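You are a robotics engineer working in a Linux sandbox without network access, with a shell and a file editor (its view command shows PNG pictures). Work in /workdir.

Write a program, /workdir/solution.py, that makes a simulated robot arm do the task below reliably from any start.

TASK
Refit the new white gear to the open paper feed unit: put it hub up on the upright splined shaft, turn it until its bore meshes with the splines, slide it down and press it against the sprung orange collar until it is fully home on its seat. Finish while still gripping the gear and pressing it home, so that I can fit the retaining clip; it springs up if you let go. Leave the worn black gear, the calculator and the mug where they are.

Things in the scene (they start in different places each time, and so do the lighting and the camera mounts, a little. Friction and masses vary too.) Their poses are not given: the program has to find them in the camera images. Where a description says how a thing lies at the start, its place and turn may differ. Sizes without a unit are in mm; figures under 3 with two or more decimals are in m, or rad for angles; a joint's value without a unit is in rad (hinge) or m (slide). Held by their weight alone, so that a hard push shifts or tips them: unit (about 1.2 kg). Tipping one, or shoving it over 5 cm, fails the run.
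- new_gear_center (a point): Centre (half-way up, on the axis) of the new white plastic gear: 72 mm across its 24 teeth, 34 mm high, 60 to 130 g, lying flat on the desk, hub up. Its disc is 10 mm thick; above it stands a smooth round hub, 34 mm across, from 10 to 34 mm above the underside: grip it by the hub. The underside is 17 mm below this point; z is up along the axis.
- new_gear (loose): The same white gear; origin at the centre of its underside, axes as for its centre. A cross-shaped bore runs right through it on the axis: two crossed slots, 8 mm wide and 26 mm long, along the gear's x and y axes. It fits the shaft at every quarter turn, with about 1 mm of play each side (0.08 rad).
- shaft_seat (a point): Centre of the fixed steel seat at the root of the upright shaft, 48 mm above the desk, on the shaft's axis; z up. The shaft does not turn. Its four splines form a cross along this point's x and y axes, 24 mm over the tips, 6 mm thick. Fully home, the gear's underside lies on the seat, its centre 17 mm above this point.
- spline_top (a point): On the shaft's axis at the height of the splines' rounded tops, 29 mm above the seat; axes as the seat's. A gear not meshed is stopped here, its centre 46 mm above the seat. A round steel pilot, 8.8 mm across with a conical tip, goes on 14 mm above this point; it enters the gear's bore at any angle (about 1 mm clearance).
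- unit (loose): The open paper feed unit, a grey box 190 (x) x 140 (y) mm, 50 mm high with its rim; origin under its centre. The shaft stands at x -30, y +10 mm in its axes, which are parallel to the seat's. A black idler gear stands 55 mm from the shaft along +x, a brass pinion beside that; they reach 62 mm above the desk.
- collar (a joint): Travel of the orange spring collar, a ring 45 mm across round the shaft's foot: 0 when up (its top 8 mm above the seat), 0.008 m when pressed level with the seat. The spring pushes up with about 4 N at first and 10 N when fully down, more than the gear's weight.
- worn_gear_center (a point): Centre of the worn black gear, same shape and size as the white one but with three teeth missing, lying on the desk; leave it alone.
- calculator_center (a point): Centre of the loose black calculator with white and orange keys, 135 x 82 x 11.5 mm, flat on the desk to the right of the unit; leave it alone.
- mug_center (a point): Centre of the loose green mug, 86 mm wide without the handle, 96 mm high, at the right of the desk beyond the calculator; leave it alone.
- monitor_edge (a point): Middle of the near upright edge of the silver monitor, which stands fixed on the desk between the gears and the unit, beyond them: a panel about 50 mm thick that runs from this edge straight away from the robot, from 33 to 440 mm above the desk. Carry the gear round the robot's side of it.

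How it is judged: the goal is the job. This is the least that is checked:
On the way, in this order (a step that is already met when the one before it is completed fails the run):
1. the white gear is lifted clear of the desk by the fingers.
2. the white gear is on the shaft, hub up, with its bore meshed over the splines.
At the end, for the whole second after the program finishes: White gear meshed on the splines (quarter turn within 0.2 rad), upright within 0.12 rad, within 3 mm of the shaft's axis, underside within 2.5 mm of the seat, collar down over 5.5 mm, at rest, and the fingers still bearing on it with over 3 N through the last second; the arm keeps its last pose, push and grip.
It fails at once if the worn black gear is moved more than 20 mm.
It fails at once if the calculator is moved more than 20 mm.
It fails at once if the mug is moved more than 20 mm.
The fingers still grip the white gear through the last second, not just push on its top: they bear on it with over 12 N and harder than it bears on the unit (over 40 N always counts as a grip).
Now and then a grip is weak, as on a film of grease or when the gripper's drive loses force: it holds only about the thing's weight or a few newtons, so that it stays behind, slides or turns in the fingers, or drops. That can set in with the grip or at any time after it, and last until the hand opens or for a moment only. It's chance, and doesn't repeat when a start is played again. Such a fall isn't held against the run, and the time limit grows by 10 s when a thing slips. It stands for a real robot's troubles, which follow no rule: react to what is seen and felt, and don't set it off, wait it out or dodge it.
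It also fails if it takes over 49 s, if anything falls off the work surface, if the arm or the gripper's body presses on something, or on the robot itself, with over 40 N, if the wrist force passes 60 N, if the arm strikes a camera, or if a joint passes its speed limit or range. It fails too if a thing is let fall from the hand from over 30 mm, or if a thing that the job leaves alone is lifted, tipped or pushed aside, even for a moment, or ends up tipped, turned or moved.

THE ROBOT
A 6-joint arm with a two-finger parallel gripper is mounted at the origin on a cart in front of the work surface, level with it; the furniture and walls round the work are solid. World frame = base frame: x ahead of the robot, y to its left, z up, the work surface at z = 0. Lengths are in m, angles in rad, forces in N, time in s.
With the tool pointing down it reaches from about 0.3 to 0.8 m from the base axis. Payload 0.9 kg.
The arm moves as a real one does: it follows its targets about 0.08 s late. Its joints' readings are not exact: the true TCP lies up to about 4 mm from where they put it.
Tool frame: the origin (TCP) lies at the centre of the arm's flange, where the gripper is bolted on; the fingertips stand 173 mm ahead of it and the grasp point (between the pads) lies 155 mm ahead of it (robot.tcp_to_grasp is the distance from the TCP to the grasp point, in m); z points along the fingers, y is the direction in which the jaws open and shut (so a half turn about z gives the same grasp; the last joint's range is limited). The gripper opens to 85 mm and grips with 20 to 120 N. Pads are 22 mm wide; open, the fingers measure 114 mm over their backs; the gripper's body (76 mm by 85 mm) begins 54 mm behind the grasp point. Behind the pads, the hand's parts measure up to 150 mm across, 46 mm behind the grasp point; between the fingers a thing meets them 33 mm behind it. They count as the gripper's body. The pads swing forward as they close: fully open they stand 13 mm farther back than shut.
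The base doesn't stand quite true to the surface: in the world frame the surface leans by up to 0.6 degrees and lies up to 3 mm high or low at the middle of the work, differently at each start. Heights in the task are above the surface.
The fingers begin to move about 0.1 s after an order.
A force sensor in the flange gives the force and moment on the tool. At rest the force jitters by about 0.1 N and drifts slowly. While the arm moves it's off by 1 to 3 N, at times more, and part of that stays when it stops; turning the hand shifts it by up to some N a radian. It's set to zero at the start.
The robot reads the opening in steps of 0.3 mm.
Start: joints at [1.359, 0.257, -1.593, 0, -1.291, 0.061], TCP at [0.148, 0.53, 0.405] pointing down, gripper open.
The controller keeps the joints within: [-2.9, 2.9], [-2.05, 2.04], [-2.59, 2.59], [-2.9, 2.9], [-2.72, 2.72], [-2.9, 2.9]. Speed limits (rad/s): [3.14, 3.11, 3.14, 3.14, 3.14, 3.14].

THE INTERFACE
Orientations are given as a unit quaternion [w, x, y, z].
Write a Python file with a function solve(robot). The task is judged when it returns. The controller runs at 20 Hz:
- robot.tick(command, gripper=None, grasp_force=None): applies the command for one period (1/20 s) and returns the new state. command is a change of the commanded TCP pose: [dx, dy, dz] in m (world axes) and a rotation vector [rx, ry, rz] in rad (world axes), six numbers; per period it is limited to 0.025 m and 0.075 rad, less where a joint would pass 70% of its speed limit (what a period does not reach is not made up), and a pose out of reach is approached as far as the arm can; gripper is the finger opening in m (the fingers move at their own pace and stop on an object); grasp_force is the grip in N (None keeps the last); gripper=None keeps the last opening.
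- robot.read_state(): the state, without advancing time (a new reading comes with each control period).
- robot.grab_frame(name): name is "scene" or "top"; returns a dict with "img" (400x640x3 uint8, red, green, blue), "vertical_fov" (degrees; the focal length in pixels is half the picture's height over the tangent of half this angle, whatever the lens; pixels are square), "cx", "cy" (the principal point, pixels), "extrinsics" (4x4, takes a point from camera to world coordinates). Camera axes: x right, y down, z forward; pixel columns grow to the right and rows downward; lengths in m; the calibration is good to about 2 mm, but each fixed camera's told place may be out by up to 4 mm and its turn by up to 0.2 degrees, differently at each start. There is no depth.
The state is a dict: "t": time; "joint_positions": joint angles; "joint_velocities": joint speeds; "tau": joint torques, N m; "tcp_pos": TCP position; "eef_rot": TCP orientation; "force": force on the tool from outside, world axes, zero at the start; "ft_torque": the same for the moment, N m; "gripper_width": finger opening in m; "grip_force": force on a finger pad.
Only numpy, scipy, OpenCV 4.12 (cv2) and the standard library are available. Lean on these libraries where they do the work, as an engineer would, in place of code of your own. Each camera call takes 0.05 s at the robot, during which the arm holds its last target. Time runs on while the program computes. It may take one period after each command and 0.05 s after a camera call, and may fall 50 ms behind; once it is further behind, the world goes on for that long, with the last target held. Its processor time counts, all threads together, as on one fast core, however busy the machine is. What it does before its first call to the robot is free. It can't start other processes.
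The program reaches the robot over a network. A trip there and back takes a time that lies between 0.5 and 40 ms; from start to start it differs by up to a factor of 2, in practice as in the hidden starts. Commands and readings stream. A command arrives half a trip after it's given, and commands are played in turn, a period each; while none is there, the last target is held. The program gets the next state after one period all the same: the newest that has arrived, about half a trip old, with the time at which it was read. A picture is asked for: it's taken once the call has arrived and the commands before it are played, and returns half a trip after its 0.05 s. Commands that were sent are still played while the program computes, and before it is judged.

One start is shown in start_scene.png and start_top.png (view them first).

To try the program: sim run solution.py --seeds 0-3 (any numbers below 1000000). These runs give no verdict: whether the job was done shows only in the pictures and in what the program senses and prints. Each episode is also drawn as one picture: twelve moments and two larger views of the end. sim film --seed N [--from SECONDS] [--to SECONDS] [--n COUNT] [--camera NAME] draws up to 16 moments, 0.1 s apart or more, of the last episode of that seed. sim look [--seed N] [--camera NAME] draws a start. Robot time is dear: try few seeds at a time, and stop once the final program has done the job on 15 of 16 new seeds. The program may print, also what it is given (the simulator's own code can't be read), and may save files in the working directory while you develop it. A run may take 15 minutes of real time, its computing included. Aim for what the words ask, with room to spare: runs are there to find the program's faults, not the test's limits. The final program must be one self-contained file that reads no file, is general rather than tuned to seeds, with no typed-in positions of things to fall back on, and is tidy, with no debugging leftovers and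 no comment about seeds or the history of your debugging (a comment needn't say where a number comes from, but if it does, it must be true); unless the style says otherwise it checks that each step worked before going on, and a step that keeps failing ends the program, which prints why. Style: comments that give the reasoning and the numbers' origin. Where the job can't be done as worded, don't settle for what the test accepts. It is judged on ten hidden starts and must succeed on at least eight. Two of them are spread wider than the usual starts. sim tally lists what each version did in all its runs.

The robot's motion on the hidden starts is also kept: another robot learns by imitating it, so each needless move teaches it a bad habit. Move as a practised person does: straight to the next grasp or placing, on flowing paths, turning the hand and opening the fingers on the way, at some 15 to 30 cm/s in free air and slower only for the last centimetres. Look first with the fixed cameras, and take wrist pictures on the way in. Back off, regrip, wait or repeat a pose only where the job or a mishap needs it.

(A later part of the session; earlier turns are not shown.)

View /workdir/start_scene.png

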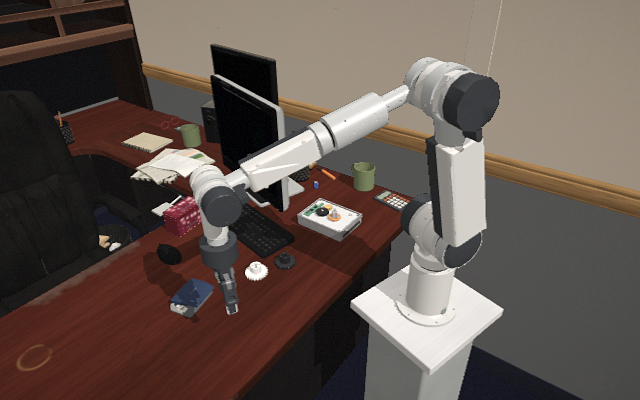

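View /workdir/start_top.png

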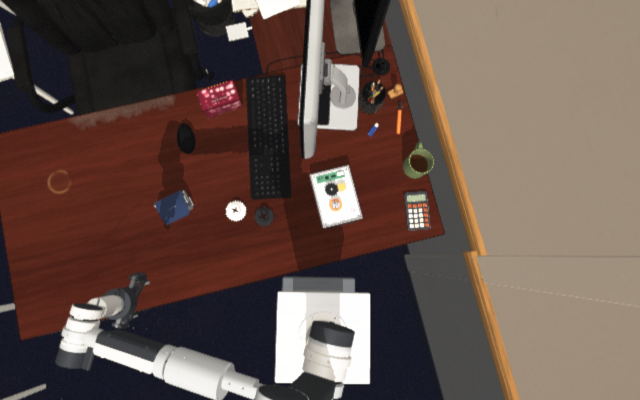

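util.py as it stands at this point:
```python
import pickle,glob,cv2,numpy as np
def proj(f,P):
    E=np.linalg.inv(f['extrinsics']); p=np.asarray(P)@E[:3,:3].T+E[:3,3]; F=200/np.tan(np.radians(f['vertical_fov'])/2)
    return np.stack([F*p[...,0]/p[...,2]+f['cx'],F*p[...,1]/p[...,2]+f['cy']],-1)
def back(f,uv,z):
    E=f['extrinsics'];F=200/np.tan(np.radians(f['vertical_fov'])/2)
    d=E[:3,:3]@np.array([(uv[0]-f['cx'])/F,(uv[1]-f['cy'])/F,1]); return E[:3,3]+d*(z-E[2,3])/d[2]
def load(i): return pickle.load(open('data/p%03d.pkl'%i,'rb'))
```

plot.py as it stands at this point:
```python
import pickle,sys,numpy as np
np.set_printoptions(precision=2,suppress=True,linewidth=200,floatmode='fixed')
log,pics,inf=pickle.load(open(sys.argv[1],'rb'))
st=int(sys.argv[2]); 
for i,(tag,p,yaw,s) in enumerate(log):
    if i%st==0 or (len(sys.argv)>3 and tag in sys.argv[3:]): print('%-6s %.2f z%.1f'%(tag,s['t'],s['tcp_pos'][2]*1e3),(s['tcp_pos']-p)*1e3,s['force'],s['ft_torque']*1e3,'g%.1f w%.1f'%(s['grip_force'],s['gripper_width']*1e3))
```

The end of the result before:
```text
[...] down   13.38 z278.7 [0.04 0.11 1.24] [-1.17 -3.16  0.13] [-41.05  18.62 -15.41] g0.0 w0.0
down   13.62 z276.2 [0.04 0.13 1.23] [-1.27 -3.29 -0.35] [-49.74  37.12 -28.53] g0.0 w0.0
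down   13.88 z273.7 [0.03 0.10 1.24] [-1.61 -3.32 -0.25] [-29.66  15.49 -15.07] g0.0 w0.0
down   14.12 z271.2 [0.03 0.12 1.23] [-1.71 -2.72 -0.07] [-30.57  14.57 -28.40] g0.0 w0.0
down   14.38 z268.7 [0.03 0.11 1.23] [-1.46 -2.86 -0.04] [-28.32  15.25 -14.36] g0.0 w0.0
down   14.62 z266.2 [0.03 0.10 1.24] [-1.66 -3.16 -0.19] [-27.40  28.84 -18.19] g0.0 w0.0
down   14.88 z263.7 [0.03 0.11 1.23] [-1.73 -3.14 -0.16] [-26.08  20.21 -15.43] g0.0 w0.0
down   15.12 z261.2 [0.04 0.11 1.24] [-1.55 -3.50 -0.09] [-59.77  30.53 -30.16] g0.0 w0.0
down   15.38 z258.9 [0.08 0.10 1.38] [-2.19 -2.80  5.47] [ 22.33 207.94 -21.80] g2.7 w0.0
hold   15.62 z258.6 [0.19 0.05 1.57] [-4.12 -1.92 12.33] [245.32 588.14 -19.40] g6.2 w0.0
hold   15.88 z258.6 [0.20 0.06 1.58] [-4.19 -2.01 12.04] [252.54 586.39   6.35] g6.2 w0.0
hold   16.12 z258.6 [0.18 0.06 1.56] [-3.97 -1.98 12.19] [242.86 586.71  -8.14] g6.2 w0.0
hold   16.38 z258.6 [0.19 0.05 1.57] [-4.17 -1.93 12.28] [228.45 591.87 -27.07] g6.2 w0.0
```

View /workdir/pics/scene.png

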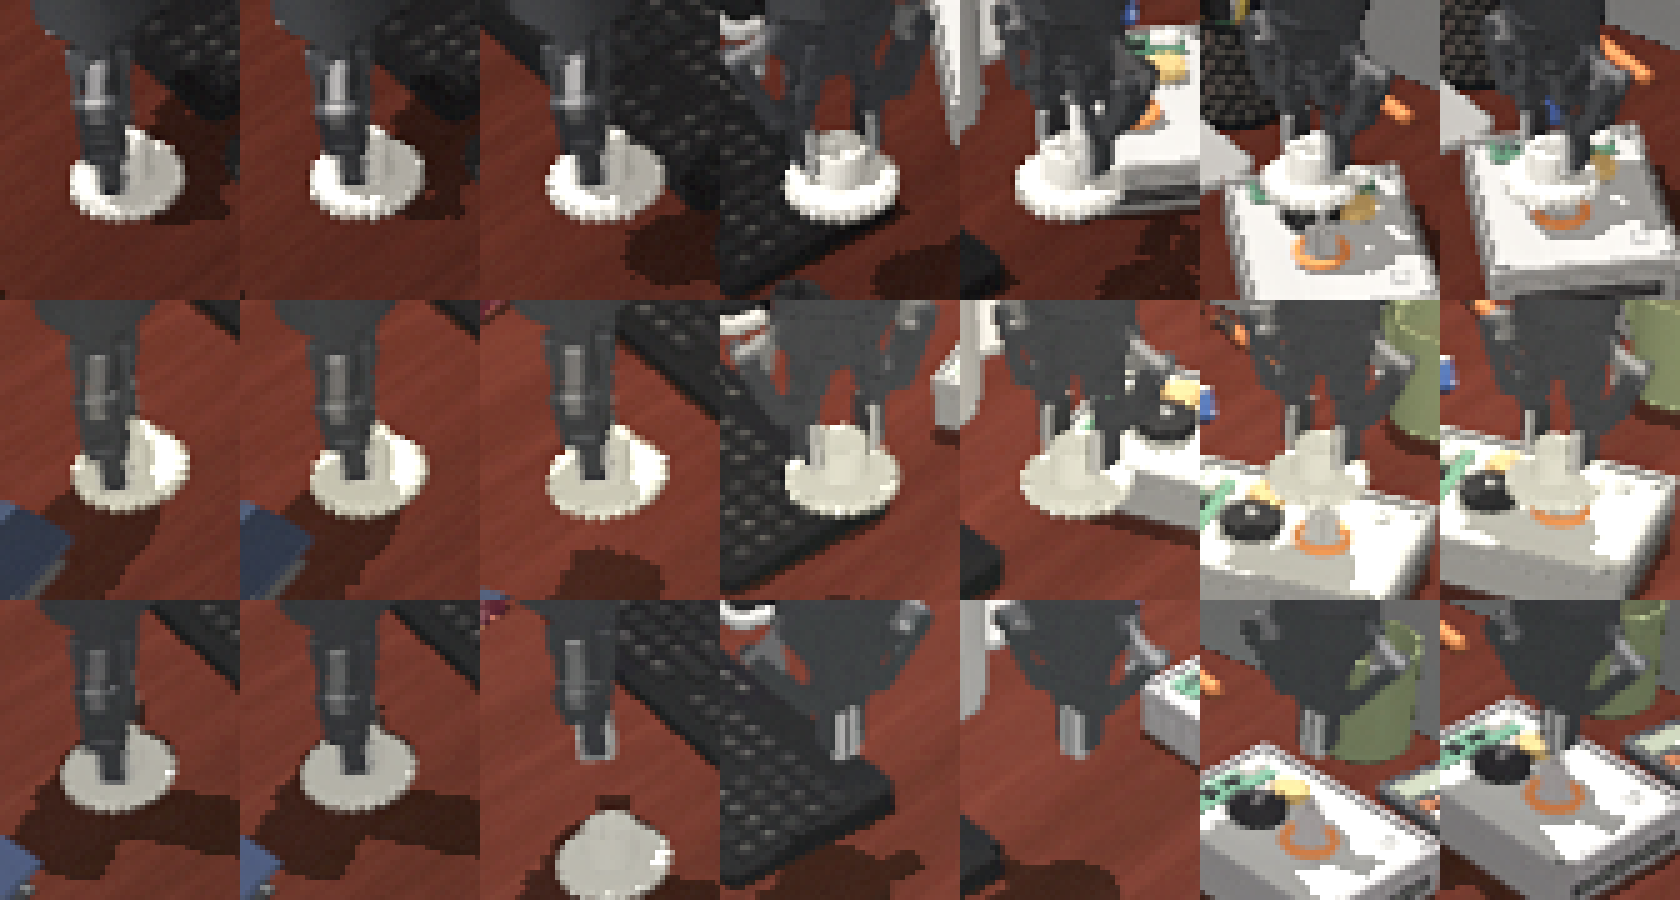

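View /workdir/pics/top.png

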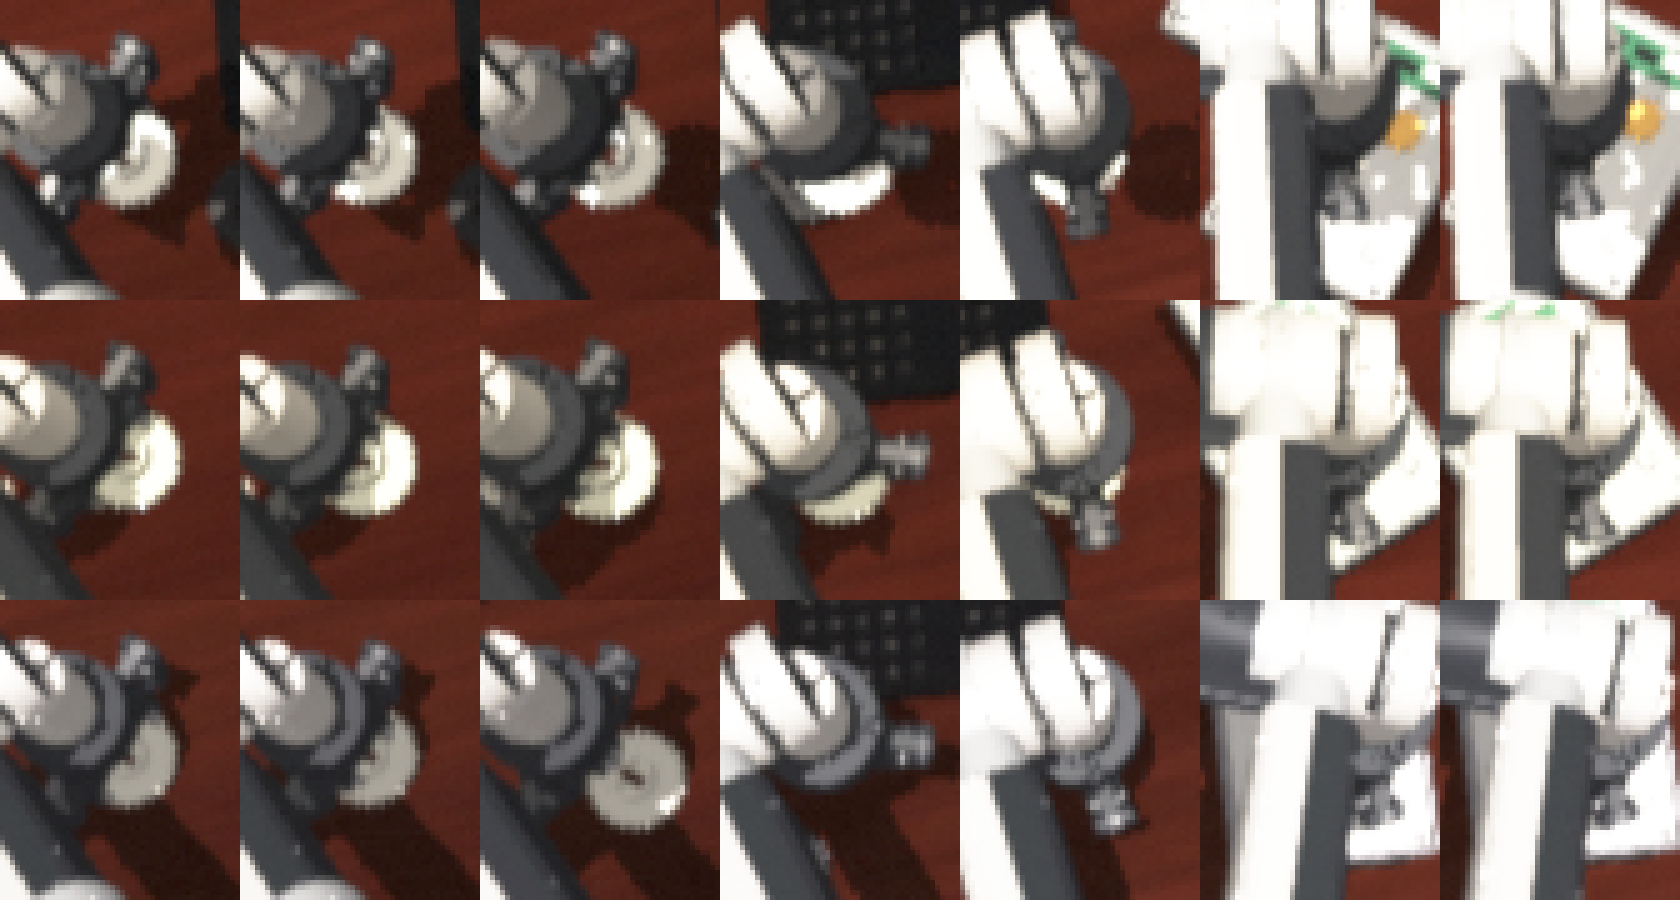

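```bash
cd /workdir; cat > budget.py <<'E'
from util import *
from scipy.spatial.transform import Rotation as Rot
s,fr=load(0)
def pj(n,P,e):
    f=dict(fr[n][0]);E=f['extrinsics'].copy();E[:3,:3]=Rot.from_rotvec(e[3:]).as_matrix()@E[:3,:3];E[:3,3]+=e[:3];f['extrinsics']=E;return proj(f,P)
R2=lambda a:np.array([[np.cos(a),-np.sin(a),0],[np.sin(a),np.cos(a),0],[0,0,1]])
sig=np.r_[[.002]*3,[.0016]*3,[.002]*3,[.0016]*3,.0017,.004,.004,[.0013]*3,[.0005]*3,[.1]*4]
def model(x,g,u,y0,D,opt):
    ct,cs,d,ar,av=x[:6],x[6:12],x[12:15],x[15:18],x[18:21]
    dz=lambda p:d[0]+d[1]*(p[0]-.5)+d[2]*(p[1]-.1)
    def hand(p): return p+R2(np.arctan2(p[1],p[0]))@ar+av*(g[1]-p[1])/.45
    G=np.r_[g+x[21:23],dz(g)];U=np.r_[u+x[23:25],dz(u)+.056]
    H=hand(np.r_[g,0]); o=R2(-y0)@(G-H); o[1]=0
    held=lambda p,y:hand(np.array(p))+R2(y)@o
    m=[pj('top',G,ct)/.1,pj('top',U,ct)/.15,pj('scene',U,cs)/.2]
    if 'a' in opt:m+=[pj('scene',G,cs)/.15]
    if 'b' in opt:m+=[pj('scene',held([*g,0],y0),cs)/.15]
    if 'c' in opt:m+=[pj('top',held([*g,0],y0),ct)/.3]
    if 'l' in opt:m+=[pj('scene',held([*g,.06],y0+D),cs)/.15]
    if 'm' in opt:m+=[pj('scene',held([.43,.14,.1],y0+D),cs)/.15]
    if 'h' in opt:m+=[pj('scene',held([*u,.11],y0+D),cs)/.25]
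    if 'f' in opt:m+=[pj('scene',H,cs)/.2]
    if 'F' in opt:m+=[pj('scene',hand(np.r_[u,.11]),cs)/.2]
    return np.concatenate(m),held([*u,.056],y0+D)-U
for opt in ['','b','ab','abc','abcf','abcl','abcm','m','am','h','abch','abcfF','abfF']:
    V=[]
    for g in ([.58,.41],[.37,.25],[.47,.35]):
      for y0 in (-.4,.3,1.1):
        for D in (-.7,-.3,.2,.6):
            a=(np.array(g),np.array([.46,-.07]),y0,D,opt); m0,e0=model(sig*0,*a)
            J=[model(np.eye(25)[i]*sig*1e-2,*a) for i in range(25)]
            A=np.array([j[0]-m0 for j in J]).T*100;B=np.array([j[1]-e0 for j in J]).T*100
            C=B@np.linalg.inv(A.T@A+np.eye(25))@B.T; V.append([*np.linalg.eigvalsh(C[:2,:2]),C[2,2]])
    print('%-7s'%opt,np.round(np.sqrt(np.mean(V,0))*1e3,2),np.round(np.sqrt(np.max(V,0))*1e3,2))
E
python3 budget.py; python3 plot.py data/e001.pkl 1000 down | tail -32;python3 plot.py data/e000.pkl 1000 down | tail -26
```

```text
        [1.35 3.26 1.73] [1.52 3.89 2.03]
b       [1.21 2.35 1.39] [1.4  3.13 1.66]
ab      [1.19 1.97 1.23] [1.37 2.77 1.42]
abc     [1.18 1.92 1.23] [1.37 2.75 1.42]
abcf    [1.16 1.52 1.21] [1.37 2.28 1.41]
abcl    [1.14 1.44 1.2 ] [1.37 1.73 1.38]
abcm    [0.94 1.34 1.12] [0.99 1.61 1.3 ]
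m       [0.99 1.87 1.29] [1.1  2.43 1.65]
am      [0.96 1.39 1.14] [1.01 1.66 1.32]
h       [0.96 1.94 1.35] [1.08 2.63 1.65]
abch    [0.9  1.4  1.12] [1.   1.84 1.27]
abcfF   [0.97 1.42 1.15] [1.3  2.05 1.32]
abfF    [0.97 1.49 1.15] [1.31 2.05 1.32]
down   12.57 z282.2 [0.04 0.11 1.24] [-9.01  7.20 -0.24] [  25.83   65.84 -160.35] g64.2 w30.8
down   12.62 z281.7 [0.04 0.10 1.24] [-9.01  7.26 -0.45] [   9.35   55.08 -160.11] g64.2 w30.8
down   12.68 z281.2 [0.04 0.10 1.23] [-8.91  7.40 -0.02] [  14.05   48.45 -145.76] g64.2 w30.8
down   12.72 z280.7 [0.06 0.11 1.24] [-9.19  6.77 -0.24] [ -33.61   55.44 -155.90] g64.2 w30.8
down   12.78 z280.3 [0.09 0.10 1.29] [-9.11  6.56  0.00] [-110.98   13.64 -157.73] g64.2 w30.8
down   12.82 z279.8 [0.15 0.10 1.35] [-9.06  6.32  0.27] [-204.76   11.81 -162.28] g64.3 w30.8
down   12.88 z279.4 [0.19 0.08 1.40] [-8.65  5.79  0.42] [-299.73  -22.56 -153.45] g64.3 w30.8
down   12.93 z279.0 [0.24 0.06 1.46] [-8.39  5.17  0.93] [-381.97  -28.88 -155.91] g64.4 w30.8
down   12.97 z278.5 [0.29 0.01 1.54] [-8.24  4.77  1.03] [-474.86  -73.34 -159.40] g64.4 w30.8
down   13.03 z278.1 [ 0.31 -0.03  1.57] [-8.64  4.38  1.64] [-579.95  -94.01 -143.44] g64.4 w30.8
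down   13.07 z277.6 [ 0.35 -0.05  1.61] [-8.36  4.18  1.98] [-707.79 -117.50 -160.60] g64.5 w30.8
down   13.12 z277.1 [ 0.36 -0.05  1.63] [-7.94  4.37  1.96] [-640.93 -128.57 -158.84] g64.5 w30.8
down   13.18 z276.6 [ 0.32 -0.05  1.59] [-8.30  4.18  1.92] [-637.46 -127.89 -155.15] g64.5 w30.8
down   13.22 z276.1 [ 0.28 -0.06  1.56] [-8.09  3.75  2.15] [-686.04 -148.89 -143.62] g64.6 w30.8
down   13.28 z275.4 [ 0.21 -0.03  1.42] [-7.59  4.98  0.46] [-446.01 -255.49 -155.35] g64.5 w30.8
down   13.32 z274.8 [ 0.19 -0.04  1.33] [-7.28  4.78  0.71] [-542.11 -242.70 -139.42] g64.5 w30.8
down   13.38 z274.3 [ 0.20 -0.03  1.31] [-7.44  4.72  1.35] [-556.58 -284.64 -171.84] g64.5 w30.8
down   13.43 z273.9 [ 0.20 -0.05  1.37] [-7.35  4.22  1.31] [-576.80 -260.47 -144.45] g64.5 w30.8
down   13.47 z273.4 [ 0.20 -0.06  1.40] [-7.79  4.20  2.00] [-597.88 -257.16 -150.51] g64.5 w30.8
down   13.53 z272.9 [ 0.20 -0.05  1.44] [-7.46  4.27  1.88] [-600.65 -243.46 -156.19] g64.5 w30.8
down   13.57 z272.5 [ 0.20 -0.04  1.46] [-7.71  4.08  2.45] [-619.76 -225.45 -142.79] g64.6 w30.8
down   13.62 z272.0 [ 0.19 -0.06  1.48] [-7.28  4.06  2.68] [-652.01 -230.14 -157.75] g64.6 w30.8
down   13.68 z271.5 [ 0.19 -0.05  1.48] [-7.62  3.79  2.96] [-647.48 -222.92 -154.77] g64.6 w30.8
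down   13.72 z271.0 [ 0.19 -0.05  1.49] [-7.70  3.96  2.94] [-679.45 -234.57 -149.02] g64.6 w30.8
down   13.78 z270.5 [ 0.20 -0.05  1.50] [-7.49  3.90  3.23] [-700.41 -209.66 -167.79] g64.7 w30.8
down   13.82 z270.0 [ 0.18 -0.05  1.50] [-7.48  3.77  3.17] [-719.52 -204.82 -142.79] g64.7 w30.8
down   13.88 z269.5 [ 0.19 -0.06  1.50] [-7.49  3.49  3.99] [-743.56 -205.35 -148.82] g64.7 w30.8
down   13.93 z269.0 [ 0.20 -0.06  1.51] [-7.87  3.76  3.94] [-768.97 -212.17 -152.25] g64.7 w30.8
down   13.97 z268.5 [ 0.19 -0.04  1.50] [-7.55  3.34  4.63] [-800.92 -189.65 -160.38] g64.8 w30.8
down   14.03 z268.0 [ 0.18 -0.07  1.50] [-7.67  3.07  4.62] [-819.86 -170.95 -157.31] g64.8 w30.8
down   14.07 z267.5 [ 0.19 -0.05  1.52] [-7.81  3.48  5.28] [-830.55 -173.50 -154.19] g64.9 w30.8
down   14.12 z267.1 [ 0.22 -0.06  1.63] [-8.77  4.67 10.87] [-589.74   52.50 -163.09] g65.5 w30.8
down   13.57 z274.7 [0.05 0.12 1.23] [-4.26  0.78 -0.89] [ -8.77 -16.22 -22.09] g59.5 w31.7
down   13.62 z274.2 [0.05 0.11 1.24] [-4.03  0.76 -0.61] [ -1.36 -34.52 -26.00] g59.5 w31.7
down   13.68 z273.7 [0.04 0.12 1.24] [-3.75  0.89 -0.73] [ -1.28 -10.49 -23.63] g59.5 w31.7
down   13.72 z273.2 [0.04 0.11 1.23] [-4.05  0.88 -1.12] [ -4.53 -20.13 -16.95] g59.5 w31.7
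down   13.78 z272.7 [0.05 0.09 1.22] [-3.58  1.18 -0.77] [ -1.91 -16.50  -6.31] g59.5 w31.7
down   13.82 z272.2 [0.03 0.11 1.23] [-3.92  0.53 -0.88] [ 7.29 -3.28 -7.61] g59.5 w31.7
down   13.88 z271.7 [0.02 0.11 1.23] [-4.18  1.07 -0.54] [-4.49 37.69 -4.50] g59.5 w31.7
down   13.93 z271.2 [0.01 0.12 1.24] [-3.83  1.34 -0.42] [ 5.35 33.04 -9.93] g59.5 w31.7
down   13.97 z270.8 [0.01 0.10 1.27] [-4.23  1.16 -0.29] [ 40.58  66.75 -27.59] g59.5 w31.7
down   14.03 z270.3 [0.02 0.10 1.30] [-4.61  1.23 -0.05] [ 57.48  85.29 -27.28] g59.6 w31.7
down   14.07 z269.8 [0.03 0.11 1.32] [-4.46  1.24  0.52] [ 72.68 110.38 -19.22] g59.6 w31.7
down   14.12 z269.3 [0.02 0.10 1.33] [-4.66  1.25  0.39] [ 79.19 149.48 -30.75] g59.6 w31.7
down   14.18 z268.8 [0.02 0.10 1.35] [-4.66  1.53  1.17] [ 98.61 176.69 -11.25] g59.7 w31.7
down   14.22 z268.4 [0.03 0.12 1.38] [-4.95  1.47  1.37] [122.20 211.25 -10.87] g59.7 w31.7
down   14.28 z267.9 [0.02 0.11 1.38] [-5.11  1.57  1.37] [ 98.59 217.10 -18.87] g59.7 w31.7
down   14.32 z267.4 [0.03 0.11 1.38] [-5.05  2.07  1.68] [141.39 247.95 -27.69] g59.7 w31.7
down   14.38 z266.9 [0.04 0.11 1.41] [-5.19  1.57  2.23] [130.49 271.08 -12.21] g59.8 w31.7
down   14.43 z266.4 [0.03 0.12 1.39] [-5.24  1.79  2.58] [178.30 289.74 -27.95] g59.8 w31.7
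down   14.47 z265.9 [0.03 0.11 1.41] [-5.52  1.84  2.82] [194.11 319.41 -18.35] g59.8 w31.7
down   14.53 z265.4 [0.03 0.12 1.40] [-5.92  2.15  2.90] [194.44 375.86 -34.68] g59.8 w31.7
down   14.57 z264.9 [0.04 0.12 1.41] [-5.92  2.20  3.65] [191.50 382.37 -29.29] g59.9 w31.7
down   14.62 z264.4 [0.04 0.13 1.42] [-5.99  2.33  3.99] [198.13 415.01 -25.56] g59.9 w31.7
down   14.68 z263.9 [0.04 0.12 1.42] [-5.92  2.51  3.97] [235.13 434.84 -40.66] g59.9 w31.7
down   14.72 z263.4 [0.04 0.11 1.42] [-6.04  2.23  4.53] [262.00 464.42 -29.58] g59.9 w31.7
down   14.78 z262.9 [0.05 0.13 1.42] [-6.42  2.47  4.83] [249.09 477.64 -29.28] g60.0 w31.7
down   14.82 z262.6 [0.09 0.14 1.58] [-7.43  3.08 10.26] [434.77 708.83 -53.50] g60.5 w31.7
```

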